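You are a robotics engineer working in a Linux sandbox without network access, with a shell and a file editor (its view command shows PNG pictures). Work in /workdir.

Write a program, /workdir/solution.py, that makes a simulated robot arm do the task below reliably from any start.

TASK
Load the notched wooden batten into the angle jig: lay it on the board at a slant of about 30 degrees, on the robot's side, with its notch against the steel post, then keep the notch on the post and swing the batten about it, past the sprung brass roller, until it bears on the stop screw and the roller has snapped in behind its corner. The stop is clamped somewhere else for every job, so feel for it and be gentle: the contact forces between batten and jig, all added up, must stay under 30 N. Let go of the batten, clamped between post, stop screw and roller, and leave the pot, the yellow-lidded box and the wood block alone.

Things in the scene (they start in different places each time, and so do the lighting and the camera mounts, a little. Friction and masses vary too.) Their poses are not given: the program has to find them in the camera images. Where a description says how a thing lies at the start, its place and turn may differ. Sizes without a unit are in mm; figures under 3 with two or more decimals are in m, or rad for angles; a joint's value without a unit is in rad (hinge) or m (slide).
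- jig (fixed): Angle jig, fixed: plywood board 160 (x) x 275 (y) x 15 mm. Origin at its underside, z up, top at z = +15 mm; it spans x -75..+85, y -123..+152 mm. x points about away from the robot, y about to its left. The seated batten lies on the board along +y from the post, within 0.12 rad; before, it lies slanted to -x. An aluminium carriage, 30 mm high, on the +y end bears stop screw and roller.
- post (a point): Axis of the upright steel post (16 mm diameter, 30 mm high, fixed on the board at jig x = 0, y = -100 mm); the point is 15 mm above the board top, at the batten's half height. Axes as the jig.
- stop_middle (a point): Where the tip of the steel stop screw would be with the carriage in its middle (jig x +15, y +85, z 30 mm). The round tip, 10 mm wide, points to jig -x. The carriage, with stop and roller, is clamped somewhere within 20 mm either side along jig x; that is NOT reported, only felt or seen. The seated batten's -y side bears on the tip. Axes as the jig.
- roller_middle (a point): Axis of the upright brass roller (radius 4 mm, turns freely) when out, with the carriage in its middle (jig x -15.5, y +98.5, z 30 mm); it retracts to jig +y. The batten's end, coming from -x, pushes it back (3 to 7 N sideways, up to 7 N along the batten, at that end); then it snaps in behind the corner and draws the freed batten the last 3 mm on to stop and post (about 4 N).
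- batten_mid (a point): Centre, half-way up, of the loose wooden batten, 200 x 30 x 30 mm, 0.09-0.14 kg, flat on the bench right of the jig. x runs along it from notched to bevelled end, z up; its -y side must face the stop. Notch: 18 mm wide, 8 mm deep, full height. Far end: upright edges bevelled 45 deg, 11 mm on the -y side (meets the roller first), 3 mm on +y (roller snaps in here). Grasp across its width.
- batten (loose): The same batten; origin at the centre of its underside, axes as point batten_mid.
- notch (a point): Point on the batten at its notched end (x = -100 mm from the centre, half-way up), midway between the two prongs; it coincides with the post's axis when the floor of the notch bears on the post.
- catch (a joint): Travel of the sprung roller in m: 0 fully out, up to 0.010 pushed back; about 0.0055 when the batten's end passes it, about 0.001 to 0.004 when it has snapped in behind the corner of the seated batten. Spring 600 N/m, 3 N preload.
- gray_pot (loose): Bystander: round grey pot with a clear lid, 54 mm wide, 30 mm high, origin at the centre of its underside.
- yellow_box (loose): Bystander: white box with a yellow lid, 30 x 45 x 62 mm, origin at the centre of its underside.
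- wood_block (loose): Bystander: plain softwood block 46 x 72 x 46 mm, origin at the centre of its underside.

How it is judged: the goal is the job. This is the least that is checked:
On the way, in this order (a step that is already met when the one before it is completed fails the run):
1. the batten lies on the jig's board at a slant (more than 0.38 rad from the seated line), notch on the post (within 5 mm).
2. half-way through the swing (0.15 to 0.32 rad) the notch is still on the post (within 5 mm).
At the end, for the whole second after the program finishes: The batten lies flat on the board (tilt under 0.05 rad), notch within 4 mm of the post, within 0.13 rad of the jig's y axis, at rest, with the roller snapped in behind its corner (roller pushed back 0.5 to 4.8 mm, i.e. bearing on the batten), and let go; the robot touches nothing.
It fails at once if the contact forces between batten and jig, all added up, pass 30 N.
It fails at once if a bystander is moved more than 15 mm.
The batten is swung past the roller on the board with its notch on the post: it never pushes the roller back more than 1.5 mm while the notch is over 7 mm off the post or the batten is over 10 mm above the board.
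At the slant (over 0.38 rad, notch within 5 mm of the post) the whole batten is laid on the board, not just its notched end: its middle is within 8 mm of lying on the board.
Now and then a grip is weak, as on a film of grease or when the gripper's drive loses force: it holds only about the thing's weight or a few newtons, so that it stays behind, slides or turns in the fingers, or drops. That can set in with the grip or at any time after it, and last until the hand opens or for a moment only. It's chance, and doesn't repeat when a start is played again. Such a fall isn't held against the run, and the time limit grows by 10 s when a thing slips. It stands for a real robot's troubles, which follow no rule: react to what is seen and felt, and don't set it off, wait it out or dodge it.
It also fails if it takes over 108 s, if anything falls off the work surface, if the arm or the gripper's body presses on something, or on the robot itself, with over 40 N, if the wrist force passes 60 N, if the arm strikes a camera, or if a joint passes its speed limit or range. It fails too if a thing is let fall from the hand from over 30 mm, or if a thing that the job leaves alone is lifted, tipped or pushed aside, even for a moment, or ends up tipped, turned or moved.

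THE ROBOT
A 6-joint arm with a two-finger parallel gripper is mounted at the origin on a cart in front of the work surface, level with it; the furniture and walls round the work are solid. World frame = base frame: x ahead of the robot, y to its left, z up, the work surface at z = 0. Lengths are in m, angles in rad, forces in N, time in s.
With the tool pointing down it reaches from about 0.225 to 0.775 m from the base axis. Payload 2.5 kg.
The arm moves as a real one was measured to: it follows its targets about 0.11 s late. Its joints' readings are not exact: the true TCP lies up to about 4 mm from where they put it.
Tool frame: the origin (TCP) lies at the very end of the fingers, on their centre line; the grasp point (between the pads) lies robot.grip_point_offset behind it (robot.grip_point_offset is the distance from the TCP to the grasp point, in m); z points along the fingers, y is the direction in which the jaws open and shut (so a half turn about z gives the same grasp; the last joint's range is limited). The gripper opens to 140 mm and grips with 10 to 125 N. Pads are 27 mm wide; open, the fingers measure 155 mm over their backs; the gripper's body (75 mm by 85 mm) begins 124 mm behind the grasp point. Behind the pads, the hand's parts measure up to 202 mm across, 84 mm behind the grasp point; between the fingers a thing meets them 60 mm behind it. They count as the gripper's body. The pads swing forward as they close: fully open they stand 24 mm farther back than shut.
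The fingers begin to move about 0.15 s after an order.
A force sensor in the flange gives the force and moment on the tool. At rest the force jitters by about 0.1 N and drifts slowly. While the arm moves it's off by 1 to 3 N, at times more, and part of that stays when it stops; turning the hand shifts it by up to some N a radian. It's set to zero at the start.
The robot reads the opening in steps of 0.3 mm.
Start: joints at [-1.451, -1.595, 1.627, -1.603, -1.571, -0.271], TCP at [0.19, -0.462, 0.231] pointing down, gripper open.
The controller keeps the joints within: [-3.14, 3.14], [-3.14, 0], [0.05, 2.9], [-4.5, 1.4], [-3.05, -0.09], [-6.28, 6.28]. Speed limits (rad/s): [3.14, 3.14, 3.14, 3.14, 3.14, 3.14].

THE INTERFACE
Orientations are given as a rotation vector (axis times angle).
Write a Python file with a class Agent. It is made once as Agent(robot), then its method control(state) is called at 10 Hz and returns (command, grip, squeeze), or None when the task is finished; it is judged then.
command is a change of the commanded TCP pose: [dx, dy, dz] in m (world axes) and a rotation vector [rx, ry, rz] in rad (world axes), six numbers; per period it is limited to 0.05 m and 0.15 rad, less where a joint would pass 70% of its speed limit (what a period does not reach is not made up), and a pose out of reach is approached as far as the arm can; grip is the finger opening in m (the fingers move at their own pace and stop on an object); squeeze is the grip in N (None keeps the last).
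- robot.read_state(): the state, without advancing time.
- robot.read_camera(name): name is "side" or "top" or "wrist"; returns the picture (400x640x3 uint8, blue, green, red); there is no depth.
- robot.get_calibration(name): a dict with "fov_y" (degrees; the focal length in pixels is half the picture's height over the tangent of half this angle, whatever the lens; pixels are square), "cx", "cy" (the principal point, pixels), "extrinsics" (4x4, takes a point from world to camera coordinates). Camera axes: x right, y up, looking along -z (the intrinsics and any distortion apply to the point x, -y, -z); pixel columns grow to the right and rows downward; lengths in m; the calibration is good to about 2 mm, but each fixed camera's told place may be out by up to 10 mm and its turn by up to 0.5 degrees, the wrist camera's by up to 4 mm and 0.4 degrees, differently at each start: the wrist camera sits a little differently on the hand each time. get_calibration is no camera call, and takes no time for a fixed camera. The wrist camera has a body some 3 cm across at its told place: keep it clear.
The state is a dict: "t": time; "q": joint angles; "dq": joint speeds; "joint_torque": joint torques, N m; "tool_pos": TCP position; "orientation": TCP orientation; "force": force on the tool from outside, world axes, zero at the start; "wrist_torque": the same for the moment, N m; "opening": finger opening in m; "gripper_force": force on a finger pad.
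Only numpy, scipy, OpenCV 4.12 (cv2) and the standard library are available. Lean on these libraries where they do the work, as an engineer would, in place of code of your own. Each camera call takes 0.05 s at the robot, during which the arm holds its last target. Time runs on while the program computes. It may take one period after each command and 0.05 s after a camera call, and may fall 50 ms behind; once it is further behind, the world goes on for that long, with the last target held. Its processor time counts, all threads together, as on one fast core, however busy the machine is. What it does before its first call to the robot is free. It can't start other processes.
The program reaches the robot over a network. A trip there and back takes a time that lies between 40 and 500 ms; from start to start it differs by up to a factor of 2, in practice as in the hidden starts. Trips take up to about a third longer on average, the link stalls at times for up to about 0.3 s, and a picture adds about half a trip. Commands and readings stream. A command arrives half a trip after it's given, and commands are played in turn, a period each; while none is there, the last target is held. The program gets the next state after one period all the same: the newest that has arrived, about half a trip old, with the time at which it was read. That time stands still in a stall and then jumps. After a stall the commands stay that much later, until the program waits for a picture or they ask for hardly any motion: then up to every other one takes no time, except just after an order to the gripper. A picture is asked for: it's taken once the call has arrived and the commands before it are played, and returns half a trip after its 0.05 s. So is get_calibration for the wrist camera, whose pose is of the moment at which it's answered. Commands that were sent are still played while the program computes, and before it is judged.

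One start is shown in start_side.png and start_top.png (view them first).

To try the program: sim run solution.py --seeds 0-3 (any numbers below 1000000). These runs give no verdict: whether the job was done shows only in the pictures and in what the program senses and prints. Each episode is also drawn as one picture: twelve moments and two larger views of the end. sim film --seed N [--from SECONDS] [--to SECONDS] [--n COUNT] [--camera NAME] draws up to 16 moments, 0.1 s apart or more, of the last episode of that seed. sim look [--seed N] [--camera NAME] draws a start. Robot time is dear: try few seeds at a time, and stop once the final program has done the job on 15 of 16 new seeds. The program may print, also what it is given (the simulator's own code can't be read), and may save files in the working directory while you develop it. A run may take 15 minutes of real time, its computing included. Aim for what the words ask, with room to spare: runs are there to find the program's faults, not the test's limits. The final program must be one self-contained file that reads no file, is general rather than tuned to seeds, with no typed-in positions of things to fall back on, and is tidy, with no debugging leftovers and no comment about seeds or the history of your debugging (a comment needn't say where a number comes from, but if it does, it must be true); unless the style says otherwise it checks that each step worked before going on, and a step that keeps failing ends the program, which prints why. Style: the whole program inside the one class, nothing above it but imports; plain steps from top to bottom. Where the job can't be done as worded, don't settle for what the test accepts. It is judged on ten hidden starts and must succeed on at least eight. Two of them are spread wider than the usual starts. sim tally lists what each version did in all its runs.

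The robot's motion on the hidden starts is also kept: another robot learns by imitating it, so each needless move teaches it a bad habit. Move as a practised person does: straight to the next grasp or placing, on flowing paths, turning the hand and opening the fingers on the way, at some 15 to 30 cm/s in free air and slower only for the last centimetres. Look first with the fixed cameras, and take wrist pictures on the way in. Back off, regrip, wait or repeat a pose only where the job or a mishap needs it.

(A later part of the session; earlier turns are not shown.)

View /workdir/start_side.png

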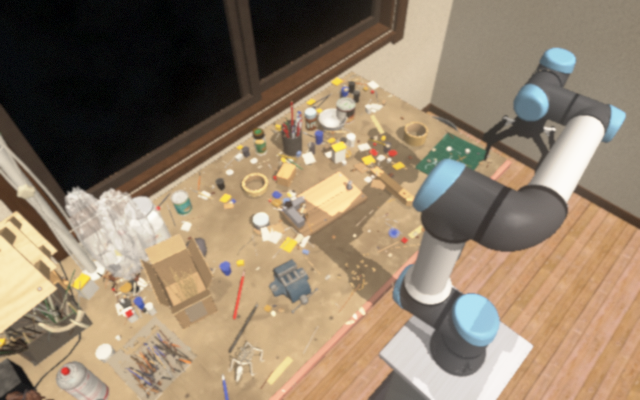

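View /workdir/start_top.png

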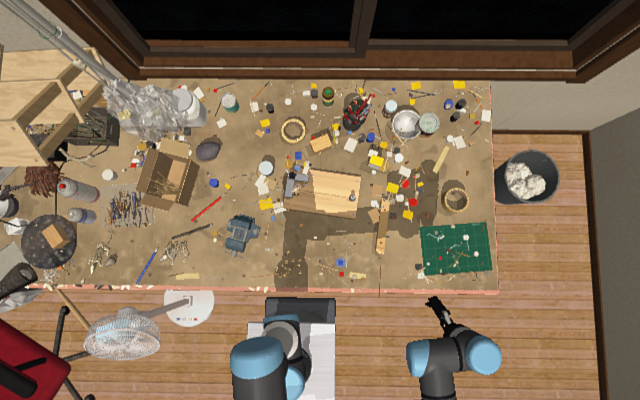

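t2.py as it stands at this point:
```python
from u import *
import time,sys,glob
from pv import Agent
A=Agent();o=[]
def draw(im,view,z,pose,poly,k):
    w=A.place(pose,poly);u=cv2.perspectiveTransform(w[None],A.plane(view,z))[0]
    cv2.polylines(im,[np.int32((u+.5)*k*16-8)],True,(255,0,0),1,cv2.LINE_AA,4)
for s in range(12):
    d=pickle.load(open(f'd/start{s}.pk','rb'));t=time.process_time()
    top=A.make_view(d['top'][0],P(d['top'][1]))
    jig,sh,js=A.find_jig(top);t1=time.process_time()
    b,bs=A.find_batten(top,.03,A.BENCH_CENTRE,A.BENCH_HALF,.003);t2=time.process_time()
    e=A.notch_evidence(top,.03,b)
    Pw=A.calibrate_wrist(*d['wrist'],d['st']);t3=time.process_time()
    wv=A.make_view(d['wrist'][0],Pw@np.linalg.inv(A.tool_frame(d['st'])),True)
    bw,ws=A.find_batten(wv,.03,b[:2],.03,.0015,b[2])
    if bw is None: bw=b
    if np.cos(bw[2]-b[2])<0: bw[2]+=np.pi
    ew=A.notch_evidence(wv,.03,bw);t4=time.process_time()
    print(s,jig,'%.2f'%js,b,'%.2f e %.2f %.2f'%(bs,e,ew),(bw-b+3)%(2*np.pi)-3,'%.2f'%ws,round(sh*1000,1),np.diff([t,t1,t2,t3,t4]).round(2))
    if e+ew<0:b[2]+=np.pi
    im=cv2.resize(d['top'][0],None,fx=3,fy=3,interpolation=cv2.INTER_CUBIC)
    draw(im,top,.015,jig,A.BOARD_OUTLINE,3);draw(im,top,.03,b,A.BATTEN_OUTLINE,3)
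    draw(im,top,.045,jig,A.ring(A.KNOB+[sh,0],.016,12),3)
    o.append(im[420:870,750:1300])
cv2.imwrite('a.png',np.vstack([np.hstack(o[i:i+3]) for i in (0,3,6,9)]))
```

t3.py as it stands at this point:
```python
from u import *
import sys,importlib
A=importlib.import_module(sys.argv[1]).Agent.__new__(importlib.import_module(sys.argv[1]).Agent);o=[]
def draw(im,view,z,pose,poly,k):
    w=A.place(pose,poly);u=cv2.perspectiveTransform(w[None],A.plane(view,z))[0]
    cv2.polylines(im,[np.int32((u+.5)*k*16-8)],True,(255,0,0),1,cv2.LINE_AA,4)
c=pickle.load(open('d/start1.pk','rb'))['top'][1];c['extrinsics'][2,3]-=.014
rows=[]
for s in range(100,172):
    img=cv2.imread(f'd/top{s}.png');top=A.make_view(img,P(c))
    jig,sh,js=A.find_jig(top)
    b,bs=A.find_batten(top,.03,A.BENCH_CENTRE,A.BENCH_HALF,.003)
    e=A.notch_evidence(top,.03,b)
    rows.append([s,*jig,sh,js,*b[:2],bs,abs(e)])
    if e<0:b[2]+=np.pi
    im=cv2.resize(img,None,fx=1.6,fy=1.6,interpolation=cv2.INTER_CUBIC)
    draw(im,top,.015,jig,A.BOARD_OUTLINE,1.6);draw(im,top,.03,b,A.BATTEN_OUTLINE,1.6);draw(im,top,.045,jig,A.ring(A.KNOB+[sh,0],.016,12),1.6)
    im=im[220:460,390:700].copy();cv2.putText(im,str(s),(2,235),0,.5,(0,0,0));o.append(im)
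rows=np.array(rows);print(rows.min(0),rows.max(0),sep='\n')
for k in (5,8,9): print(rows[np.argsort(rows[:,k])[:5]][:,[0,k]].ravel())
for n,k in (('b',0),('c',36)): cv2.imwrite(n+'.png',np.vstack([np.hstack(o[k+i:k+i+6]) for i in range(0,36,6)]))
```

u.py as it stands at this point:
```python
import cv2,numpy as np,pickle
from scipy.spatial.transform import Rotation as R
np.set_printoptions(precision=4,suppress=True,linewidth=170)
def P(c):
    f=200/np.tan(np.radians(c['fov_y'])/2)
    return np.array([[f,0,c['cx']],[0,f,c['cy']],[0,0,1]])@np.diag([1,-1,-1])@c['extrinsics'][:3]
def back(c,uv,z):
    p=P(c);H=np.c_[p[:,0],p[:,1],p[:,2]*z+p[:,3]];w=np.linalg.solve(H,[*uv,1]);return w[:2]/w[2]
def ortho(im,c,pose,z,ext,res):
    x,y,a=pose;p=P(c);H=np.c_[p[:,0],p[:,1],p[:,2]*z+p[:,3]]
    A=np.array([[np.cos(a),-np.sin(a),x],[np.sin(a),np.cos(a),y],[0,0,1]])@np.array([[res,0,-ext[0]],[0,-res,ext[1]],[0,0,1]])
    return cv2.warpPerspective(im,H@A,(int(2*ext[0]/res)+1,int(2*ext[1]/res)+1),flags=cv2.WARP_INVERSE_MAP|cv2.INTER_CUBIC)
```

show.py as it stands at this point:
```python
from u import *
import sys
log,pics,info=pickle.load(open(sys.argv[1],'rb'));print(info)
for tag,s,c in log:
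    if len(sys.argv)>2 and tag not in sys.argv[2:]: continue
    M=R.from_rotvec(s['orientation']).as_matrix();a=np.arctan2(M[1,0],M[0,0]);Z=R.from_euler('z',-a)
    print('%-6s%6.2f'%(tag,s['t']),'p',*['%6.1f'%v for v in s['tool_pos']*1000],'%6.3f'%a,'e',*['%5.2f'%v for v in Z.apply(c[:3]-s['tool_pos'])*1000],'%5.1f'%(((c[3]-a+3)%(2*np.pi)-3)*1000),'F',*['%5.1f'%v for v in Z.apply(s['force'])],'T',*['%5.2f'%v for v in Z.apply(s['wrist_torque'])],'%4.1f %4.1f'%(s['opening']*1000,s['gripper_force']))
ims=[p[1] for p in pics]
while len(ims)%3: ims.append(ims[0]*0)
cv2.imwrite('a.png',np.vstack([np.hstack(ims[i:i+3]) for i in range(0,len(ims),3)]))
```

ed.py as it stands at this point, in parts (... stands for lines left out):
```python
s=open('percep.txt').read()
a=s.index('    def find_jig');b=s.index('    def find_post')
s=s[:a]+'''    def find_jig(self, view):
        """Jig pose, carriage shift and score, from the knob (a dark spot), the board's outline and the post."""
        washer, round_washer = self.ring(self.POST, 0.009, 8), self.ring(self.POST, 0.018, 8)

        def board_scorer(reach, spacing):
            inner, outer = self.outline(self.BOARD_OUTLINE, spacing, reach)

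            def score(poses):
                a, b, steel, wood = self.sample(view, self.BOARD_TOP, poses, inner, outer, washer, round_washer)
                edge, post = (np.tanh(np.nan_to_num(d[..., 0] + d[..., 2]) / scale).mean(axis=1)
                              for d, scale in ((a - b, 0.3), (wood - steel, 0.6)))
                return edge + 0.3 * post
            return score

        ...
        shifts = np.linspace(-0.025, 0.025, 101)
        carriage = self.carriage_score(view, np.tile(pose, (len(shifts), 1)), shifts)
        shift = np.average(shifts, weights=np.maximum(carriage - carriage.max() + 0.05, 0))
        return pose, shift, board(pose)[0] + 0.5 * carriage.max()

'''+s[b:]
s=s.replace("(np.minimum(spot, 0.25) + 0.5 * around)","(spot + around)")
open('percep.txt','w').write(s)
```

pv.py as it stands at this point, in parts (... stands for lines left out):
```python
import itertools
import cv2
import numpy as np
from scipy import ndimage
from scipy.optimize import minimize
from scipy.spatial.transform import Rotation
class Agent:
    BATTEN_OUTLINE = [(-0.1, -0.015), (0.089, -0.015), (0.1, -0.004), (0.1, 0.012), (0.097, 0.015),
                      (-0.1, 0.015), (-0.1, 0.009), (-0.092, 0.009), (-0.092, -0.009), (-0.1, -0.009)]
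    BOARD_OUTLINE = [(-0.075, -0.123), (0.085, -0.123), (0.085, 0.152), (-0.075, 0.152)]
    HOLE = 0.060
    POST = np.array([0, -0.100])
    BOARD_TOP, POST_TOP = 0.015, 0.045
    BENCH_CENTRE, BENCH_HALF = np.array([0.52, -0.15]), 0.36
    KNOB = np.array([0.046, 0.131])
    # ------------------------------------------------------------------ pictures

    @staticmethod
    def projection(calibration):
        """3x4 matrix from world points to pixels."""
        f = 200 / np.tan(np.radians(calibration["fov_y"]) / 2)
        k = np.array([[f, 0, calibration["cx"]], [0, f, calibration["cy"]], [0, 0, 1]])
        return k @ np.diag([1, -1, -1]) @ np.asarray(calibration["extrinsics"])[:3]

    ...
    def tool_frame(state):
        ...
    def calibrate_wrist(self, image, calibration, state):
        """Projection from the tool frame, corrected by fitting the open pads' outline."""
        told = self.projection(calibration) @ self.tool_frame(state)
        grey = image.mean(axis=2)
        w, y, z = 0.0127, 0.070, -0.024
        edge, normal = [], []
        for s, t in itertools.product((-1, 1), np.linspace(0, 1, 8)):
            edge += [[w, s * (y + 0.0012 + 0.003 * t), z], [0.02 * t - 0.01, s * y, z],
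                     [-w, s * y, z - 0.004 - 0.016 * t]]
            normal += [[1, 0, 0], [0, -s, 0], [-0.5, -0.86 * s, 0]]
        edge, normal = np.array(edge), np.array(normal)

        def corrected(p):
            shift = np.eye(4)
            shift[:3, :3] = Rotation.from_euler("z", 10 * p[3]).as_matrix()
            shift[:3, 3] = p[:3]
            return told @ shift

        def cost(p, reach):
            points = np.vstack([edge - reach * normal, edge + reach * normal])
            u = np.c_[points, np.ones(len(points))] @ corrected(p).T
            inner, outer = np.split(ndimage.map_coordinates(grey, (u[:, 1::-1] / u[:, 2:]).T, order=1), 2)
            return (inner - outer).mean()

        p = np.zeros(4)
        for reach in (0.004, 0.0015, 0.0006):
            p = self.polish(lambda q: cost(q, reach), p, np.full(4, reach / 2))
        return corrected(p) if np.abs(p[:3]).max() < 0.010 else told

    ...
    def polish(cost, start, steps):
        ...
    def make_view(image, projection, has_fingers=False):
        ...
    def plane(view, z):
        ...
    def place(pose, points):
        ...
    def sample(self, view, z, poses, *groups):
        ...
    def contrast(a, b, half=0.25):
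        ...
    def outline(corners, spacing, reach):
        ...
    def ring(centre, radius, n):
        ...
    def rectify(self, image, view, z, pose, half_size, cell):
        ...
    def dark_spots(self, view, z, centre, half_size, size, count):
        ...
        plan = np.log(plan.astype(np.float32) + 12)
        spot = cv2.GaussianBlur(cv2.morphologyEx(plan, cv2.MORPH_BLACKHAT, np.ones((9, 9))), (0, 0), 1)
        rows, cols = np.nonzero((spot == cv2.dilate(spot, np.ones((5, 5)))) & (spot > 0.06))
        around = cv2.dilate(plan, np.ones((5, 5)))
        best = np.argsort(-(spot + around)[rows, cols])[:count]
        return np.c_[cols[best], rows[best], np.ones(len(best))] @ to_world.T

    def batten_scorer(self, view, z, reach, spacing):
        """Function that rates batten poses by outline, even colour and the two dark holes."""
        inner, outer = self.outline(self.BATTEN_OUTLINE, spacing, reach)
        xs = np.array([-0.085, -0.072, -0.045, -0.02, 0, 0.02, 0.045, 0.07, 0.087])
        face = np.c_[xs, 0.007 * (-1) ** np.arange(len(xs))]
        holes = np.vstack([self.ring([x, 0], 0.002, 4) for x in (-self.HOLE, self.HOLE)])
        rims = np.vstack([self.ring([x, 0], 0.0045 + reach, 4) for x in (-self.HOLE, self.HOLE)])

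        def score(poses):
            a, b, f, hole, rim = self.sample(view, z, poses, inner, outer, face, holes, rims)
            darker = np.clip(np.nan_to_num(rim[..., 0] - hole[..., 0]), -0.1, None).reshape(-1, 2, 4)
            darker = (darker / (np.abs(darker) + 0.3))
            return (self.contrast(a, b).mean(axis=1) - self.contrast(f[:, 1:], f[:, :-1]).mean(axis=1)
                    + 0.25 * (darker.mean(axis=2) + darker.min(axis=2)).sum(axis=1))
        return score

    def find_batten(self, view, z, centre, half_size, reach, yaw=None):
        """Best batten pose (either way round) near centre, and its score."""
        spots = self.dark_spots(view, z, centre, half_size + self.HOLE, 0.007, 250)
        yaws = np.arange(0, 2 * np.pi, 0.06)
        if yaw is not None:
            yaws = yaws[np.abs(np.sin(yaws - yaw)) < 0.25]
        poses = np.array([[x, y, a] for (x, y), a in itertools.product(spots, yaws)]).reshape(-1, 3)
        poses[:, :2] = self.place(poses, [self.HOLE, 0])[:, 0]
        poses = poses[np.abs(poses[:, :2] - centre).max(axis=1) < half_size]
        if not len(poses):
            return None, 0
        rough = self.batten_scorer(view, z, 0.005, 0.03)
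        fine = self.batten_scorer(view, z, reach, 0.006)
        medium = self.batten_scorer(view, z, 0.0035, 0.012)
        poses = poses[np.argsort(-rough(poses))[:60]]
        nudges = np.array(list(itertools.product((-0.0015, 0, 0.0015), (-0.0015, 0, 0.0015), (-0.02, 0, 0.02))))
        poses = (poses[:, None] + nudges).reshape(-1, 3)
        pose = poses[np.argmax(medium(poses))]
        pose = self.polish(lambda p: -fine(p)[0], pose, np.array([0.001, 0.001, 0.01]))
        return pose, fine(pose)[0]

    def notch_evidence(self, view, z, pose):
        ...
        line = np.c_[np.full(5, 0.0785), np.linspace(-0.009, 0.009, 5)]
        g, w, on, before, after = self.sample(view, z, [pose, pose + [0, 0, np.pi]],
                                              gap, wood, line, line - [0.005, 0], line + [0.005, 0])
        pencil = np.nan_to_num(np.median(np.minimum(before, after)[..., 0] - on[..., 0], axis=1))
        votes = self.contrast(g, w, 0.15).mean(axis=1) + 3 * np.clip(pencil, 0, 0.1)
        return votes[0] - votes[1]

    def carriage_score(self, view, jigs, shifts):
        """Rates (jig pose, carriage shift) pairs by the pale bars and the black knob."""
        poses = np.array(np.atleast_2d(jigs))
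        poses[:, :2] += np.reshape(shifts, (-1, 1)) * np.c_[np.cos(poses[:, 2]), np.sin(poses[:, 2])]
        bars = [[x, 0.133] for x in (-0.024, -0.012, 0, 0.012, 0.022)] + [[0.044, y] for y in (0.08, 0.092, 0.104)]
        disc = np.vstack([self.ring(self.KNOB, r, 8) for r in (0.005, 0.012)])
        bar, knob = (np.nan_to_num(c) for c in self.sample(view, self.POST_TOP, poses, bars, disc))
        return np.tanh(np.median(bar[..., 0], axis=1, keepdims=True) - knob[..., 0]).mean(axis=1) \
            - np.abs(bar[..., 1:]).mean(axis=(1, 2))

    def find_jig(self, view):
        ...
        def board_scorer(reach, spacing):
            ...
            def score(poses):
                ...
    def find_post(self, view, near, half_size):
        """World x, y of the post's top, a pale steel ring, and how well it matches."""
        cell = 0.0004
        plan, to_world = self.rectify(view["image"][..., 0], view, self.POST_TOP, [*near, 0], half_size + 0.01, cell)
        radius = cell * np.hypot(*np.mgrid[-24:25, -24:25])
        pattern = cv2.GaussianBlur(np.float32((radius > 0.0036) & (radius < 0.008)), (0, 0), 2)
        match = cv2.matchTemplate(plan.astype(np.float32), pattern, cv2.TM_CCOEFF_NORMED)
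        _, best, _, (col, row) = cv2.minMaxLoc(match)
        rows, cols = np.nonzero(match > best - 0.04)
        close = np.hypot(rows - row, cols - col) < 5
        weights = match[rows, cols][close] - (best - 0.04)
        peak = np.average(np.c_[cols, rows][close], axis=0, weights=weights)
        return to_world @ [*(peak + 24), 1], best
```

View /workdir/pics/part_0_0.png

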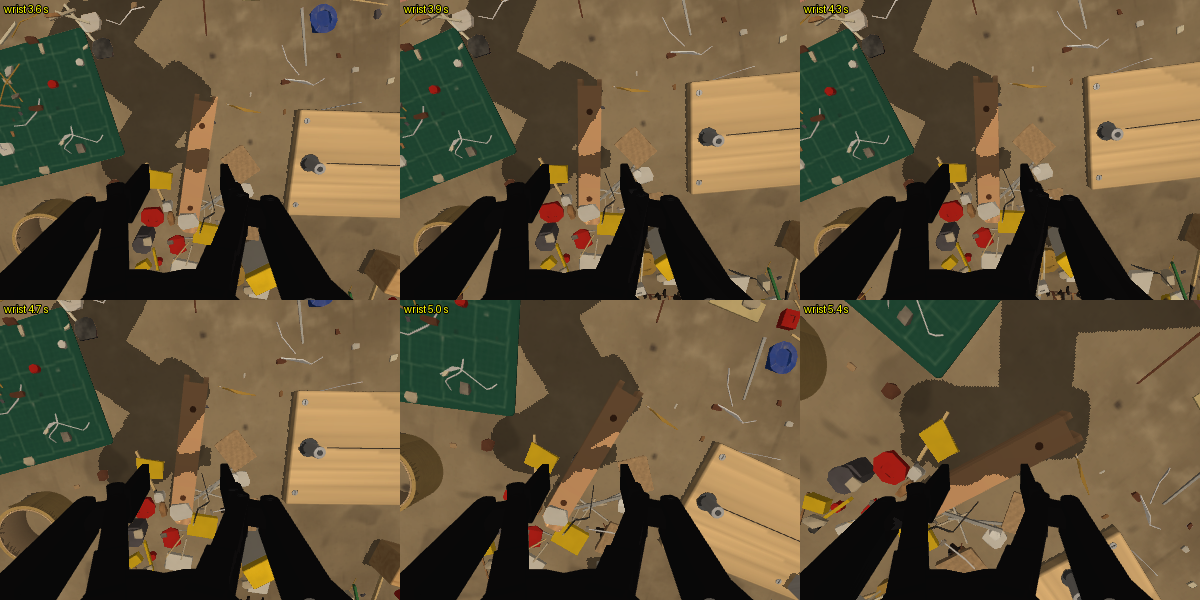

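```bash
cd /workdir; cat > head.txt <<'E'
import itertools

import cv2
import numpy as np
from scipy import ndimage
from scipy.optimize import minimize
from scipy.spatial.transform import Rotation


class Agent:
    """Lays the notched batten on the jig's post and swings it past the roller on to the stop.

    The hand always points down; its pose is (x, y, z, yaw). It holds the batten in the middle
    with the wrist camera over the notch. The slant is the batten's angle to the jig's y axis.
    """

    class Mishap(Exception):
        """A step did not work: let go, look again and carry on from what is seen."""

    class GiveUp(Exception):
        """The job cannot go on."""

    # Shapes, in m, in the batten's and the jig's own frames.
    BATTEN_OUTLINE = [(-0.1, -0.015), (0.089, -0.015), (0.1, -0.004), (0.1, 0.012), (0.097, 0.015),
                      (-0.1, 0.015), (-0.1, 0.009), (-0.092, 0.009), (-0.092, -0.009), (-0.1, -0.009)]
    BOARD_OUTLINE = [(-0.075, -0.123), (0.085, -0.123), (0.085, 0.152), (-0.075, 0.152)]
    NOTCH, HOLE, THICKNESS = np.array([-0.1, 0]), 0.060, 0.030
    POST, KNOB = np.array([0, -0.100]), np.array([0.046, 0.131])
    BOARD_TOP, POST_TOP = 0.015, 0.045
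    POST_TO_STOP = 0.185
    ROLLER_TO_STOP = 0.133      # rad of swing from meeting the roller to meeting the stop
    BENCH_CENTRE, BENCH_HALF = np.array([0.52, -0.15]), 0.36    # the square that is searched

    SLANT = np.radians(30)
    OPEN, SQUEEZE = 0.052, 40
    TIP_HEIGHT = 0.007          # fingertips above the batten's underside
    LOOK_HEIGHT = 0.100
    CARRY_HEIGHT = 0.072        # underside of the batten: over the post and every bystander
    HOVER_HEIGHT = 0.052
    LEVER = 0.33                # wrist moment per newton of sideways force on the batten
    TRIES = 6

E
cat > motion.txt <<'E'
    def __init__(self, robot):
        self.robot = robot
        self.state = None
        self.steps = self.job()
        self.grip = 0.140
        self.last_move = np.zeros(4)
        self.laid = self.stop_felt = False

    def control(self, state):
        self.state = state
        try:
            return next(self.steps, None)
        except self.GiveUp as reason:
            print("Giving up:", reason)
            return None

    # ------------------------------------------------------------------ the job

    def job(self):
        seen, evidence = self.survey()
        batten, view = yield from self.look_at_batten(seen, evidence, 0.03)
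        self.jig[:2] += np.clip(batten[:2] - seen[:2], -0.025, 0.025)    # the top camera's error
        self.post = self.place(self.jig, self.POST)[0]
        for _ in range(self.TRIES):
            try:
                ready = self.laid and self.is_on_post(batten, view)
                yield from self.grasp(batten)
                if not ready:
                    yield from self.carry()
                    yield from self.lay_on_post()
                yield from self.swing()
            except self.Mishap as mishap:
                print(f"{self.state['t']:.1f} s: {mishap}")
            yield from self.let_go()
            batten, view = yield from self.look_at_batten(self.last_held, 0, 0.12)
            if self.is_seated(batten, view):
                print("The batten is clamped between post, stop screw and roller.")
                return
        raise self.GiveUp(f"the batten is not seated after {self.TRIES} tries")

    def survey(self):
        """Finds jig, carriage and batten from above, and calibrates the wrist camera."""
        self.target = self.hand()
        self.top_projection = self.projection(self.robot.get_calibration("top"))
        for _ in range(3):
            top = self.make_view(self.robot.read_camera("top"), self.top_projection)
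            self.jig, shift, jig_score = self.find_jig(top)
            batten, score = self.find_batten(top, self.THICKNESS, self.BENCH_CENTRE, self.BENCH_HALF, 0.003)
            if jig_score > 0.6 and score > 0.35:
                break
        else:
            raise self.GiveUp("the top camera does not show both jig and batten")
        self.seated_yaw = self.jig[2] - np.pi / 2
        self.stop_slant = -shift / self.POST_TO_STOP
        evidence = self.notch_evidence(top, self.THICKNESS, batten)

        image = self.robot.read_camera("wrist")
        self.eye = self.calibrate_wrist(image, self.robot.get_calibration("wrist"), self.state)
        view = self.make_view(image, self.eye @ np.linalg.inv(self.tool_frame(self.state)), True)
        closer, score = self.find_batten(view, self.THICKNESS, batten[:2], 0.03, 0.0015, batten[2])
        if score > 0.5:
            closer[2] = self.nearest(closer[2], batten[2], np.pi)
            evidence += self.notch_evidence(view, self.THICKNESS, closer)
        return batten + [0, 0, np.pi * (evidence < 0)], abs(evidence)

    def look_at_batten(self, guess, evidence, doubt):
        """Goes above the batten and measures it. evidence says how sure the guess's direction is."""
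        self.grip = self.OPEN
        for _ in range(4):
            yield from self.glide(self.above(guess, self.rest_height(guess) + self.LOOK_HEIGHT))
            view = yield from self.look()
            batten, score = self.search(view, guess[:2], doubt, 0.0015)
            if score < 0.45:
                batten, score = self.search(view, guess[:2], 0.25, 0.0015)
            if score < 0.45:
                guess, evidence = (yield from self.search_from_top()), 0
                continue
            batten[2] = self.nearest(batten[2], guess[2], np.pi)
            self.rest = self.rest_height(batten)
            batten, top, _ = self.fit_batten(view, batten, self.rest + self.THICKNESS)
            self.level = np.clip(top - self.rest - self.THICKNESS, -0.008, 0.008)
            evidence += self.notch_evidence(view, top, batten)
            batten[2] += np.pi * (evidence < 0)
            off = self.above(batten, 0) - self.target
            if np.hypot(*off[:2]) < 0.03 and abs(off[3]) < 0.2:
                return batten, view
            guess, evidence = batten, abs(evidence)
        raise self.GiveUp("the wrist camera does not find the batten lying flat")

    def search_from_top(self):
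        """Takes the arm out of the top camera's way and finds a batten that went astray."""
        yield from self.glide([0.25, -0.42, 0.20, self.target[3]])
        top = self.make_view(self.robot.read_camera("top"), self.top_projection)
        batten, score = self.search(top, self.BENCH_CENTRE, self.BENCH_HALF, 0.003)
        if score < 0.45:
            raise self.GiveUp("the batten is nowhere to be seen lying face up")
        return batten + [0, 0, np.pi * (self.notch_evidence(top, self.rest_height(batten) + self.THICKNESS, batten) < 0)]

    def grasp(self, batten):
        self.last_held = batten
        fingers = self.place(batten, list(itertools.product((-0.016, 0.016), (-0.038, 0.038))))
        floor = self.BOARD_TOP - 0.002 if self.over_board(fingers).any() else 0
        pose = self.above(batten, max(self.rest, floor) + self.TIP_HEIGHT)
        self.hold_height = pose[2] - self.rest
        yield from self.glide((pose + [0, 0, 0.04, 0], 0.25, 4), (pose, 0.12, 0))
        self.tare()
        for _ in range(2):
            self.grip = 0
            if (yield from self.wait_for(self.holds_firmly, 2.5)):
                return
            yield from self.let_go()
        raise self.Mishap("the fingers did not get a firm grip")

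    def carry(self):
        """Lifts the batten and brings it, turning, to hover at the slant just short of the post."""
        hover = self.about_post(self.SLANT, 0.118, 0, self.HOVER_HEIGHT + self.hold_height)
        near = np.hypot(*(hover - self.target)[:2]) < 0.03 and abs(hover[3] - self.target[3]) < 0.2
        height = hover[2] if near else self.CARRY_HEIGHT + self.hold_height
        yield from self.glide(([*self.target[:2], height, self.target[3]], 0.2, 3),
                              ([*hover[:2], height, hover[3]], 0.28, 5), (hover, 0.1, 0),
                              check=self.check_still_held)

    def lay_on_post(self):
        """Sights notch and post in one picture, then feels for the post and the board."""
        view = yield from self.look()
        self.check_still_held()
        self.tare()
        top = self.hand()[2] - self.hold_height + self.THICKNESS + self.level
        held, seen_top, score = max((self.fit_batten(view, self.last_held, top - drop) for drop in (0, 0.012)),
                                    key=lambda fit: fit[2])
        sunk = top - seen_top
        notch = self.to_frame(self.hand()[[0, 1, 3]], self.place(held, self.NOTCH))[0]
        flat = self.BOARD_TOP + self.hold_height
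        self.level -= sunk
        post, match = self.find_post(view, self.post, 0.03)
        self.note(sunk=sunk, level=self.level, notch=notch, score=score, match=match, dpost=post - self.post, ev=self.notch_evidence(view, seen_top, held))
        if score < 0.35 or abs(sunk) > 0.003 or abs(notch[0] - 0.1) > 0.01 or not self.holds_firmly():
            yield from self.set_down(flat + (abs(sunk) + 0.004 if score > 0.35 else 0.025), flat - 0.003)
            raise self.Mishap("the batten has slipped in the fingers")
        if match < 0.5 or self.notch_evidence(view, seen_top, held) < -0.2:
            yield from self.set_down(flat + 0.004, flat - 0.003)
            raise self.Mishap("notch and post are not seen facing each other")
        self.post = post

        reach, side, z = notch[0] + 0.0005, notch[1], flat + 0.002 + max(sunk, 0)
        yield from self.glide((self.about_post(self.SLANT, reach + 0.011, side, z + 0.003), 0.1, 2),
                              (self.about_post(self.SLANT, reach, side, z), 0.03, 0), check=self.check_clear)
        on_post = on_board = False
        lifts = [self.loads()[3]]
        while not (on_post and on_board):
            self.check_grip()
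            _, reach_now, _, z_now = self.hand_about_post()
            along, prong, _, lift = self.loads()
            lifts.append(lift)
            lift -= np.median(lifts[-12:])
            if not on_board and (lift > 2.2 or lifts[-1] > 5):
                on_board, z = True, z_now + 0.0001
                self.note(board=z_now - flat)
            elif not on_board:
                z -= self.ease(z - z_now, 0.0007, 0.0002)
            if not on_post and along > 0.7 and lift < 1.5:
                on_post, reach = True, reach_now - 0.0002
                self.note(post=reach_now - notch[0])
            elif not on_post:
                reach -= self.ease(reach - reach_now, 0.0007, 0.0002)
            side += self.give_way(prong)
            if z < flat - 0.004 or reach < notch[0] - 0.004:
                yield from self.set_down(z, flat - 0.003 if not on_board else z)
                raise self.Mishap("the post or the board was not felt where it was seen")
            yield from self.step(self.about_post(self.SLANT, reach, side, z))
        self.laid = True

    def swing(self):
        """Turns the batten about the post, feeling for the roller, its snap and the stop."""
        slant, reach, side, z = self.hand_about_post(self.target)
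        first_reach = reach
        before_roller = slant > self.stop_slant + self.ROLLER_TO_STOP + 0.03
        safe = self.stop_slant + 0.04       # no stop is expected above this slant
        last_free, snapped, speed = slant, False, 0
        while True:
            self.check_grip()
            now = self.hand_about_post()[0]
            along, prong, resistance, lift = self.loads()
            if before_roller and resistance > 1.8 and now < 0.3:
                before_roller = False
                self.note(roller=np.array([last_free, now]) - self.stop_slant)
                safe = last_free - self.ROLLER_TO_STOP + 0.004
            elif before_roller:
                last_free = now
            snapped = snapped or (resistance < -1.5 and not before_roller)
            if resistance > (0.3 if snapped else 4 if now < safe + 0.01 and not before_roller else np.inf):
                break
            if resistance > 10 or max(abs(along), abs(prong)) > 10 or now < -0.16:
                yield from self.step(self.about_post(now, reach, side, z))
                raise self.Mishap("the swing is blocked or finds no stop")

            # Readings come late, so the target leads them by no more than is harmless on contact.
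            lead = 0.003 + 0.0012 * max(-resistance, 0) if snapped else 0.008
            goal = min(max(safe, min(now - 0.1, 0.15)), now - lead)
            fastest = 0.010 + np.clip(0.25 * (slant - self.stop_slant - self.ROLLER_TO_STOP - 0.02), 0, 0.02)
            speed = np.clip(0.4 * (slant - goal), 0, min(fastest, speed + 0.006))
            slant -= speed
            reach = max(reach + np.clip(1e-5 * (along - 1.3), -2e-5, 1e-4), first_reach - 0.002)
            side += self.give_way(prong)
            z += 2e-5 * (lift > 5)
            yield from self.step(self.about_post(slant, reach, side, z))
        self.note(stop=now - self.stop_slant, snapped=snapped, safe=now - safe)
        self.stop_slant, self.stop_felt = now, True

    def set_down(self, start, lowest):
        """Lowers a badly held batten until it touches, so that it can be let go."""
        if start < self.target[2]:
            yield from self.glide(([*self.target[:2], start, self.target[3]], 0.06, 0), check=self.check_still_held)
        while self.target[2] > lowest and self.loads()[3] < 4:
            self.check_still_held()
            yield from self.step(self.target - [0, 0, self.ease(self.target[2] - self.hand()[2], 0.0009, 0.0003), 0])

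    def let_go(self):
        self.grip = self.OPEN
        if not (yield from self.wait_for(lambda: self.state["opening"] > self.OPEN - 0.012, 3)):
            raise self.GiveUp("the fingers do not open")

    # ------------------------------------------------------------------ checks

    def is_on_post(self, batten, view):
        post, match = self.find_post(view, self.post, 0.012)
        if match > 0.5:
            self.post = post
        self.note(gap=self.to_frame(batten, self.post)[0] - self.NOTCH, match=match)
        return np.linalg.norm(self.place(batten, self.NOTCH)[0] - self.post) < 0.0035

    def is_seated(self, batten, view):
        short = self.nearest(batten[2] + np.pi - self.seated_yaw - self.stop_slant, 0)
        self.note(short=short)
        return self.stop_felt and self.is_on_post(batten, view) and abs(short) < 0.02

    def holds_firmly(self):
        return 0.024 < self.state["opening"] < 0.0325 and self.state["gripper_force"] > 0.4 * self.SQUEEZE

    def check_still_held(self):
        if self.state["opening"] < 0.024:
            raise self.Mishap("the batten has left the fingers")
        x, y, _, yaw = self.hand()
        self.last_held = np.array([x, y, yaw + np.pi])

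    def check_grip(self):
        self.check_still_held()
        if not self.holds_firmly():
            raise self.Mishap("the grip has gone weak")

    def check_clear(self):
        self.check_still_held()
        if self.loads()[3] > 8 or np.abs(self.loads()[:3]).max() > 8:
            raise self.Mishap("the batten met the jig too early")

    # ------------------------------------------------------------------ feeling

    def wrench(self):
        moment = Rotation.from_euler("z", -self.hand()[3]).apply(self.state["wrist_torque"])
        return np.array([*moment, self.state["force"][2]])

    def tare(self):
        self.zero = self.wrench()

    def loads(self):
        """Newtons on the batten: along it from the post, sideways at the notch, against the swing
        at the far end, and upwards. The first three come from the moment, which hardly drifts."""
        mx, my, mz, lift = self.wrench() - self.zero
        sideways = mx / self.LEVER
        resistance = (mz - 0.1 * sideways) / 0.19
        return np.array([my / self.LEVER, sideways + resistance, resistance, lift])

    @staticmethod
    def ease(ahead, lead, fastest):
        """Next step of a feeling move whose target may be at most lead ahead of the reading."""
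        return np.clip(0.4 * (lead + ahead), 0, fastest)

    @staticmethod
    def give_way(prong):
        """Sideways step that relieves a prong pressing on the post."""
        return -2e-5 * np.clip(prong - np.clip(prong, -1, 1), -4, 4)

    # ------------------------------------------------------------------ geometry

    @staticmethod
    def nearest(angle, to, period=2 * np.pi):
        return angle - period * np.round((angle - to) / period)

    def hand(self):
        frame = self.tool_frame(self.state)
        near = getattr(self, "target", np.zeros(4))[3]
        return np.array([*frame[:3, 3], self.nearest(np.arctan2(frame[1, 0], frame[0, 0]), near)])

    def above(self, batten, z):
        """Hand pose over the batten's middle, with the camera towards the notch."""
        return np.array([*batten[:2], z, self.nearest(batten[2] + np.pi, (self.target[3] + self.seated_yaw + self.SLANT) / 2)])

    def about_post(self, slant, reach, side, z):
        """Hand pose that has the post at (reach, side) in its own frame."""
        yaw = self.seated_yaw + slant
        return np.array([*self.place([*self.post, yaw], [-reach, -side])[0], z, yaw])

    def hand_about_post(self, pose=None):
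        """The inverse of about_post, by default for the pose that was last read."""
        x, y, z, yaw = self.hand() if pose is None else pose
        return yaw - self.seated_yaw, *self.to_frame([x, y, yaw], self.post)[0], z

    def to_frame(self, pose, points):
        return self.place([0, 0, -pose[2]], np.atleast_2d(points) - pose[:2])

    def over_board(self, points):
        local = self.to_frame(self.jig, points)
        return ((local > self.BOARD_OUTLINE[0]) & (local < self.BOARD_OUTLINE[2])).all(axis=1)

    def rest_height(self, batten):
        """Height of the underside's middle: on the board, leaning on its edge, or on the bench."""
        share = self.over_board(self.place(batten, np.c_[np.linspace(-0.095, 0.095, 20), np.zeros(20)])).mean()
        return 0 if share == 0 else self.BOARD_TOP * 0.5 / max(1 - share, 0.5)

    # ------------------------------------------------------------------ moving

    def step(self, target):
        self.last_move = target - self.target
        self.target = np.array(target)
        yield np.array([*self.last_move[:3], 0, 0, self.last_move[3]]), self.grip, self.SQUEEZE

    def wait_for(self, condition, seconds):
        for _ in range(round(10 * seconds)):
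            yield from self.step(self.target)
            if condition():
                return True
        return False

    def glide(self, *legs, check=None):
        """Smooth move to a pose, or through legs (pose, speed, periods by which the next overlaps it)."""
        if len(legs[0]) == 4:
            legs = [(legs[0], 0.28, 0)]
        moves, start, pose = np.zeros((200, 4)), 0, self.target
        for goal, speed, overlap in legs:
            change, pose = np.array(goal) - pose, np.array(goal)
            cruise = max(np.linalg.norm(change[:3]) / (0.1 * speed), abs(change[3]) / 0.135)
            ramp = np.clip(np.sqrt(4 * cruise), 1, 5)
            n = int(np.ceil(max(cruise, ramp) + ramp))
            t = np.arange(n) + 0.5
            rate = np.sin(np.pi / 2 * np.minimum(np.minimum(t, n - t) / ramp, 1)) ** 2
            moves[start:start + n] += np.outer(rate / rate.sum(), change)
            start += max(n - overlap, 0)
        try:
            for move in moves[:np.flatnonzero(moves.any(axis=1)).max(initial=0) + 1]:
                yield from self.step(self.target + move)
                if check:
                    check()
        except self.Mishap:
            for _ in range(2 * (self.last_move[2] > -0.001)):
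                yield from self.step(self.target + 0.5 * self.last_move)
            raise

    def look(self):
        yield from self.step(self.target)
        image = self.robot.read_camera("wrist")
        self.state = self.robot.read_state()
        return self.make_view(image, self.eye @ np.linalg.inv(self.tool_frame(self.state)), True)

    def note(self, **k):
        pass

E
cat > ed.py <<'E'
s=open('percep.txt').read()
s=s.replace("def batten_scorer(self, view, z, reach, spacing):","def batten_scorer(self, view, reach, spacing):")
s=s.replace("""        def score(poses):
            a, b, f, hole""","""        def score(poses, z):
            a, b, f, hole""")
a=s.index("        rough = self.batten_scorer");b=s.index("    def carriage_score")
s=s[:a]+'''        poses = poses[np.argsort(-self.batten_scorer(view, 0.005, 0.03)(poses, z))[:60]]
        nudges = np.array(list(itertools.product((-0.0015, 0, 0.0015), (-0.0015, 0, 0.0015), (-0.02, 0, 0.02))))
        poses = (poses[:, None] + nudges).reshape(-1, 3)
        pose = poses[np.argmax(self.batten_scorer(view, 0.0035, 0.012)(poses, z))]
        fine = self.batten_scorer(view, reach, 0.006)
        pose = self.polish(lambda p: -fine(p, z)[0], pose, np.array([0.001, 0.001, 0.01]))
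        return pose, fine(pose, z)[0]

    def search(self, view, centre, half_size, reach):
        """Like find_batten, for a batten that may lie on the bench or on the board."""
        return max((self.find_batten(view, z + self.THICKNESS, centre, half_size, reach) for z in (0, self.BOARD_TOP)),
                   key=lambda found: found[1])

    def fit_batten(self, view, pose, z):
        """Refines pose and the height z of the batten's top in a wrist picture; also gives the score."""
        camera = -np.linalg.solve(view["projection"][:, :3], view["projection"][:, 3])
        ray = np.array([*(pose[:2] - camera[:2]) / (z - camera[2]), 0])
        p = np.array([*pose, 0])
        for reach in (0.003, 0.0015):
            score = self.batten_scorer(view, reach, 0.004)
            p = self.polish(lambda q: -score(q[:3] + q[3] * ray, z + q[3])[0], p, reach * np.array([0.7, 0.7, 7, 2]))
        pose, z = p[:3] + p[3] * ray, z + p[3]
        return pose, z, score(pose, z)[0]

    def notch_evidence(self, view, z, pose):
        """Positive if the notch is at the pose's -x end, negative if at the other.

        An end counts as notched if its middle is unlike the wood and its corners are like it,
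        so a covered end counts for nothing. The pencil line marks the bevelled end.
        """
        gap = np.c_[np.full(3, -0.0965), [-0.004, 0, 0.004]]
        prongs = np.array([[-0.096, -0.012], [-0.096, 0.012]])
        wood = np.c_[np.full(3, -0.086), [-0.007, 0, 0.007]]
        line = np.c_[np.full(5, 0.0785), np.linspace(-0.009, 0.009, 5)]
        g, p, w, on, before, after = self.sample(view, z, [pose, pose + [0, 0, np.pi]], gap, prongs, wood,
                                                 line, line - [0.005, 0], line + [0.005, 0])
        notched = self.contrast(g, w, 0.15).mean(axis=1) - self.contrast(p, w[:, ::2], 0.15).mean(axis=1)
        pencil = np.nan_to_num(np.median(np.minimum(before, after)[..., 0] - on[..., 0], axis=1))
        votes = notched + 3 * np.clip(pencil, 0, 0.1)
        return votes[0] - votes[1]

'''+s[b:]
s=s.replace("view, self.POST_TOP, [*near, 0], half_size + 0.01, cell)","view, self.POST_TOP + self.level,\n                                      [*near, 0], half_size + 0.01, cell)")
open('percep.txt','w').write(s)
E
python3 ed.py
cat > devtail.txt <<'E'


Base = Agent
class Agent(Base):
    def note(self, **k):
        print('  %.1f' % self.state['t'], {a: np.round(np.array(b, float) * (1 if a in ('score','match','ev','snapped') else 1000), 2).tolist() for a, b in k.items()})
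    def control(self, state):
        if not hasattr(self, 'log'): self.log, self.pics = [], []
        out = Base.control(self, state)
        g = self.steps; tag = ''
        if out is not None:
            while g.gi_yieldfrom is not None:
                g = g.gi_yieldfrom
                tag = tag or g.gi_code.co_name
        self.log.append((tag[:6], state, self.target.copy()))
        if len(self.log) % 30 == 0 or out is None:
            import pickle
            pickle.dump((self.log, self.pics, dict(jig=self.jig)), open('/workdir/d/run_%d.pk' % (abs(self.top_projection[0, 3]) * 100), 'wb'))
        if len(self.log) == 1: print('run_%d.pk' % (abs(self.top_projection[0, 3]) * 100))
        if out is None:
            print(' '.join('%s %.1f' % (k, len(list(v)) / 10) for k, v in itertools.groupby(l[0] for l in self.log)))
            F = np.array([l[1]['force'][2] for l in self.log if l[0] in ('lay_on', 'swing')] + [0]); print('Fz max', F.max().round(1))
        return out
    def look(self):
        v = yield from Base.look(self)
        self.pics.append(('', v['image'], v['projection'], self.state)); return v
E
cat > build.sh <<'E'
cat head.txt motion.txt percep.txt > full.py; cat full.py devtail.txt > dev.py
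E
sh build.sh; sed -i 's/from pv/from full/; s/A=Agent()/A=Agent(None)/' t2.py; OMP_NUM_THREADS=1 python3 t2.py | cut -c1-130; python3 t3.py full
```

```text
0 [ 0.5795 -0.1052 -0.2021] 1.37 [ 0.5352 -0.3663  5.9711] 0.95 e 0.20 0.55 [-0.0039  0.0015  0.0081] 1.00 15.3 [0.04 0.1  0.02 0.
1 [ 0.6428 -0.0226  0.1842] 1.20 [ 0.5167 -0.2732  0.5341] 1.07 e 0.75 0.41 [ 0.0046 -0.0125  0.0033] 0.85 -5.8 [0.02 0.07 0.02 0.
2 [ 0.5338 -0.097  -0.1593] 1.38 [ 0.516  -0.3372  3.3763] 1.00 e 0.60 0.29 [-0.0132 -0.0016  0.0055] 1.05 6.9 [0.02 0.07 0.02 0.0
3 [ 0.5736 -0.0741  0.0301] 1.22 [ 0.4868 -0.3167  3.2434] 1.02 e 0.81 0.81 [-0.002   0.0121  0.0067] 1.11 -14.0 [0.03 0.07 0.02 0
4 [ 0.6343 -0.0801 -0.1747] 1.13 [ 0.4799 -0.2407  5.4263] 0.97 e 0.64 0.54 [ 0.0065 -0.0038  0.0088] 0.61 6.9 [0.03 0.09 0.02 0.0
5 [ 0.608  -0.0728 -0.0943] 1.17 [ 0.5061 -0.3006  0.6483] 1.03 e 0.82 1.00 [-0.0018 -0.0003  0.0104] 1.03 -16.2 [0.03 0.09 0.02 0
6 [ 0.5251 -0.1253 -0.0521] 1.09 [ 0.426  -0.3829  0.2344] 0.92 e 0.44 0.67 [-0.004   0.0067  0.    ] 1.09 20.7 [0.03 0.07 0.02 0.
7 [ 0.5152 -0.0856 -0.1061] 1.37 [ 0.557  -0.3744  0.7965] 0.92 e 0.23 0.23 [-0.0107  0.0039  0.0009] 0.80 -6.4 [0.03 0.07 0.02 0.
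8 [ 0.5206 -0.0702  0.1039] 1.07 [ 0.4658 -0.4052  0.0633] 1.09 e 0.62 0.96 [-0.0032  0.0064  0.0097] 1.13 16.6 [0.03 0.07 0.02 0.
9 [ 0.4963 -0.1898  0.1066] 1.34 [ 0.4457 -0.379   6.1414] 0.95 e 0.59 0.78 [-0.0121 -0.0035  0.0126] 0.99 9.4 [0.03 0.07 0.02 0.0
10 [ 0.6772 -0.0395 -0.1437] 1.21 [ 0.4275 -0.3103  3.74  ] 0.88 e 0.53 0.62 [-0.0009 -0.0046  0.0098] 1.05 3.1 [0.03 0.07 0.02 0.
11 [ 0.4366 -0.0992 -0.1852] 1.44 [ 0.4583 -0.3246  2.3266] 1.06 e 0.78 0.65 [ 0.0061  0.0017 -0.0049] 1.02 -13.4 [0.03 0.07 0.02 
[100.       0.3935  -0.1964  -0.2143  -0.0185   0.9105   0.3016  -0.4458   0.5371   0.0303]
[171.       0.6778   0.0085   0.1909   0.0231   1.5491   0.5901  -0.2116   1.1434   1.0214]
[169.       0.9105 136.       0.9471 101.       0.9868 114.       1.0456 159.       1.0837]
[121.       0.5371 166.       0.6491 129.       0.6945 169.       0.7028 164.       0.7322]
[142.       0.0303 113.       0.0624 171.       0.0844 147.       0.1408 156.       0.1793]
```

```bash
cd /workdir; sim run dev.py --seeds 0-3
```

```text
seed 0: ran (30.57 s, 0.42 s of it while the program computed)
  peaks (forces smoothed over 0.04 s; joint_speed as a share of its limit): {'wrist_N': 11.8, 'joint_speed': 0.55}
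  printed:
    run_43420.pk
      8.1 {'sunk': 3.5, 'level': -5.2, 'notch': [100.03, -0.95], 'score': 0.94, 'match': 0.9, 'dpost': [-1.78, 0.0], 'ev': 0.13}
    13.3 s: the batten has slipped in the fingers
      15.0 {'short': 601.0}
      17.7 {'sunk': -0.87, 'level': -2.45, 'notch': [100.8, 0.84], 'score': 0.7, 'match': 0.89, 'dpost': [-2.23, 0.35], 'ev': 0.15}
      20.7 {'board': 0.2}
      21.2 {'post': -0.93}
      23.7 {'roller': [167.19, 155.21]}
      27.2 {'stop': 16.07, 'snapped': 1.0, 'safe': -22.12}
      29.1 {'short': 1.22}
      29.1 {'gap': [-0.09, -1.19], 'match': 0.95}
    The batten is clamped between post, stop screw and roller.
    look_a 2.3 grasp 1.5 carry 2.8 lay_on 5.3 let_go 0.5 look_a 0.9 grasp 1.5 carry 0.6 lay_on 3.7 swing 5.9 let_go 0.5 look_a 0.9  0.1
    Fz max 10.5
seed 1: ran (19.21 s, 0.3 s of it while the program computed)
  peaks (forces smoothed over 0.04 s; joint_speed as a share of its limit): {'wrist_N': 6.08, 'joint_speed': 0.46}
  printed:
    run_43610.pk
      8.1 {'sunk': 0.92, 'level': -4.46, 'notch': [99.81, 0.22], 'score': 0.68, 'match': 0.87, 'dpost': [-1.59, 0.26], 'ev': 0.42}
      9.9 {'post': 0.7}
      11.7 {'board': 0.53}
      13.9 {'roller': [133.56, 122.86]}
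      15.8 {'stop': 0.99, 'snapped': 1.0, 'safe': -3.56}
      17.7 {'short': 6.85}
      17.7 {'gap': [-0.06, -0.45], 'match': 0.89}
    The batten is clamped between post, stop screw and roller.
    look_a 2.1 grasp 1.6 carry 2.4 lay_on 3.8 swing 4.1 let_go 0.5 look_a 0.9  0.1
    Fz max 5.8
seed 2: ran (19.2 s, 0.28 s of it while the program computed)
  peaks (forces smoothed over 0.04 s; joint_speed as a share of its limit): {'wrist_N': 11.63, 'joint_speed': 0.53}
  printed:
    run_44645.pk
      7.6 {'sunk': -2.61, 'level': -4.03, 'notch': [101.13, 0.32], 'score': 0.76, 'match': 0.7, 'dpost': [1.45, 0.59], 'ev': 0.38}
      10.2 {'board': 0.95}
      10.7 {'post': -0.34}
      13.1 {'roller': [152.28, 140.89]}
      15.8 {'stop': 10.36, 'snapped': 1.0, 'safe': -12.92}
      17.7 {'short': 7.59}
      17.7 {'gap': [-0.16, -0.14], 'match': 0.66}
    The batten is clamped between post, stop screw and roller.
    look_a 2.0 grasp 1.6 carry 2.2 lay_on 3.3 swing 5.0 let_go 0.5 look_a 0.9  0.1
    Fz max 9.6
seed 3: ran (17.12 s, 0.29 s of it while the program computed)
  peaks (forces smoothed over 0.04 s; joint_speed as a share of its limit): {'wrist_N': 10.85, 'joint_speed': 0.55}
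  printed:
    run_43935.pk
      6.8 {'sunk': 2.72, 'level': -4.56, 'notch': [99.29, -0.25], 'score': 0.69, 'match': 0.92, 'dpost': [0.38, -0.85], 'ev': 0.52}
      9.1 {'post': -0.11}
      10.7 {'board': 0.62}
      12.8 {'roller': [131.57, 121.8]}
      13.9 {'stop': 11.18, 'snapped': 0.0, 'safe': 8.6}
      15.6 {'short': 0.79}
      15.6 {'gap': [-0.23, -0.18], 'match': 0.92}
    The batten is clamped between post, stop screw and roller.
    look_a 1.9 grasp 1.5 carry 2.0 lay_on 4.2 swing 3.1 let_go 0.4 look_a 0.9  0.1
    Fz max 7.0
seed 0 drawn, picture: /workdir/pics/film_33_0.png
seed 1 drawn, picture: /workdir/pics/film_33_1.png
seed 2 drawn, picture: /workdir/pics/film_33_2.png
seed 3 drawn, picture: /workdir/pics/film_33_3.png
4 run
```

```bash
cd /workdir; cat > ed.py <<'E'
s=open('percep.txt').read()
s=s.replace("""        holes = np.vstack([self.ring([x, 0], 0.002, 4) for x in (-self.HOLE, self.HOLE)])
        rims = np.vstack([self.ring([x, 0], 0.0045 + reach, 4) for x in (-self.HOLE, self.HOLE)])
""","""        n = 4 if spacing > 0.005 else 16
        holes, rims = (np.vstack([self.ring([x, 0], radius, n) for x in (-self.HOLE, self.HOLE)])
                       for radius in (max(0.0033 - reach, 0.002), 0.0033 + reach * (1.3 if n == 4 else 1)))
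""").replace("reshape(-1, 2, 4)","reshape(-1, 2, n)")
s=s.replace("0.25 * (darker.mean(axis=2) + darker.min(axis=2)).sum(axis=1))","0.25 * (darker.mean(axis=2) + np.sort(darker)[..., :n // 3].mean(axis=2)).sum(axis=1))")
s=s.replace("for reach in (0.003, 0.0015):\n            score = self.batten_scorer(view, reach, 0.004)","for reach in (0.003, 0.0015, 0.0008):\n            score = self.batten_scorer(view, reach, 0.004)")
open('percep.txt','w').write(s)
E
python3 ed.py; sh build.sh; cat > t5.py <<'E'
from u import *
import glob,time,sys
from full import Agent
A=Agent(None)
for f in sys.argv[1:] or sorted(glob.glob('d/run_*.pk'))+['d/exp2.pk']:
  log,pics,info=pickle.load(open(f,'rb'));print(f)
  for tag,im,Pm,st in pics:
    v=A.make_view(im,Pm,True);T=A.tool_frame(st);h=np.array([*T[:2,3],np.arctan2(T[1,0],T[0,0])]);z=T[2,3]
    held=st['opening']<.035
    top=z+.023 if held else .03 if z<.107 else .045
    t=time.process_time()
    b,s0=A.find_batten(v,top-.003,h[:2],.03,.0015,h[2]);b[2]=A.nearest(b[2],h[2]+np.pi,np.pi)
    b,zz,s=A.fit_batten(v,b,top-.003)
    print(' ',held,'%.3f lev %.2f'%(z,(zz-top)*1000),A.to_frame(h,A.place(b,A.NOTCH))[0]*1000,'%.1f %.2f %.2f'%((b[2]-h[2]-np.pi)*1000,s0,s),'ev %.2f'%A.notch_evidence(v,zz,b),round(time.process_time()-t,2))
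E
python3 t5.py; python3 show.py d/run_43420.pk x
```

View /workdir/a.png

```text
d/run_43420.pk
  False 0.100 lev -2.23 [101.9828   2.1095] 10.6 0.84 0.62 ev 0.54 0.04
  True 0.059 lev -4.83 [99.7196  0.005 ] -1.5 0.90 0.81 ev 0.14 0.05
  False 0.115 lev -2.96 [99.3859 -0.0468] -4.8 1.06 0.84 ev 0.65 0.03
  True 0.059 lev -3.78 [100.7186  -0.2123] -1.6 0.90 0.79 ev 0.17 0.04
  False 0.115 lev -3.43 [99.9766  0.0868] 1.7 1.08 0.86 ev 1.15 0.04
d/run_43610.pk
  False 0.100 lev -3.69 [99.5887 15.5081] -1.4 1.14 0.87 ev 0.98 0.04
  True 0.059 lev -3.75 [100.3516  -0.121 ] -0.9 0.68 0.59 ev 0.46 0.04
  False 0.115 lev -2.98 [100.1748  -0.3145] 4.5 0.90 0.69 ev 0.89 0.03
d/run_43935.pk
  False 0.100 lev -2.62 [100.1106  11.1998] 4.9 0.76 0.57 ev 1.30 0.04
  True 0.059 lev -4.96 [99.4941 -0.2846] -2.7 0.67 0.57 ev 0.52 0.04
  False 0.115 lev -3.63 [98.8811  0.1752] 2.1 0.83 0.64 ev 1.19 0.03
d/run_44645.pk
  False 0.100 lev -5.71 [90.0357  0.3049] 6.9 1.02 0.79 ev 0.98 0.04
  True 0.059 lev -4.00 [101.3979  -0.013 ] -1.4 0.75 0.82 ev 0.40 0.04
  False 0.115 lev -3.01 [100.6669  -0.1821] 5.4 1.11 0.91 ev 0.62 0.04
d/exp2.pk
  False 0.100 lev -6.58 [89.675   0.2004] 5.0 0.99 0.78 ev 0.99 0.04
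  True 0.007 lev -6.45 [98.1701 -0.067 ] -1.3 0.71 0.75 ev 0.43 0.04
  True 0.062 lev -3.45 [99.7383 -0.0053] -4.1 0.75 0.81 ev 0.36 0.04
  True 0.023 lev -4.22 [99.5614 -0.0222] -4.2 0.71 0.78 ev 0.22 0.04
  True 0.023 lev -3.70 [99.6036  0.0659] -3.6 0.75 0.81 ev 0.57 0.04
  True 0.023 lev -4.35 [99.2579  0.9153] 10.0 0.69 0.69 ev 0.66 0.04
  False 0.113 lev -3.47 [98.9287  0.2192] 20.7 1.13 0.93 ev 0.82 0.03
{'jig': array([ 0.5771, -0.1055, -0.2021])}
```

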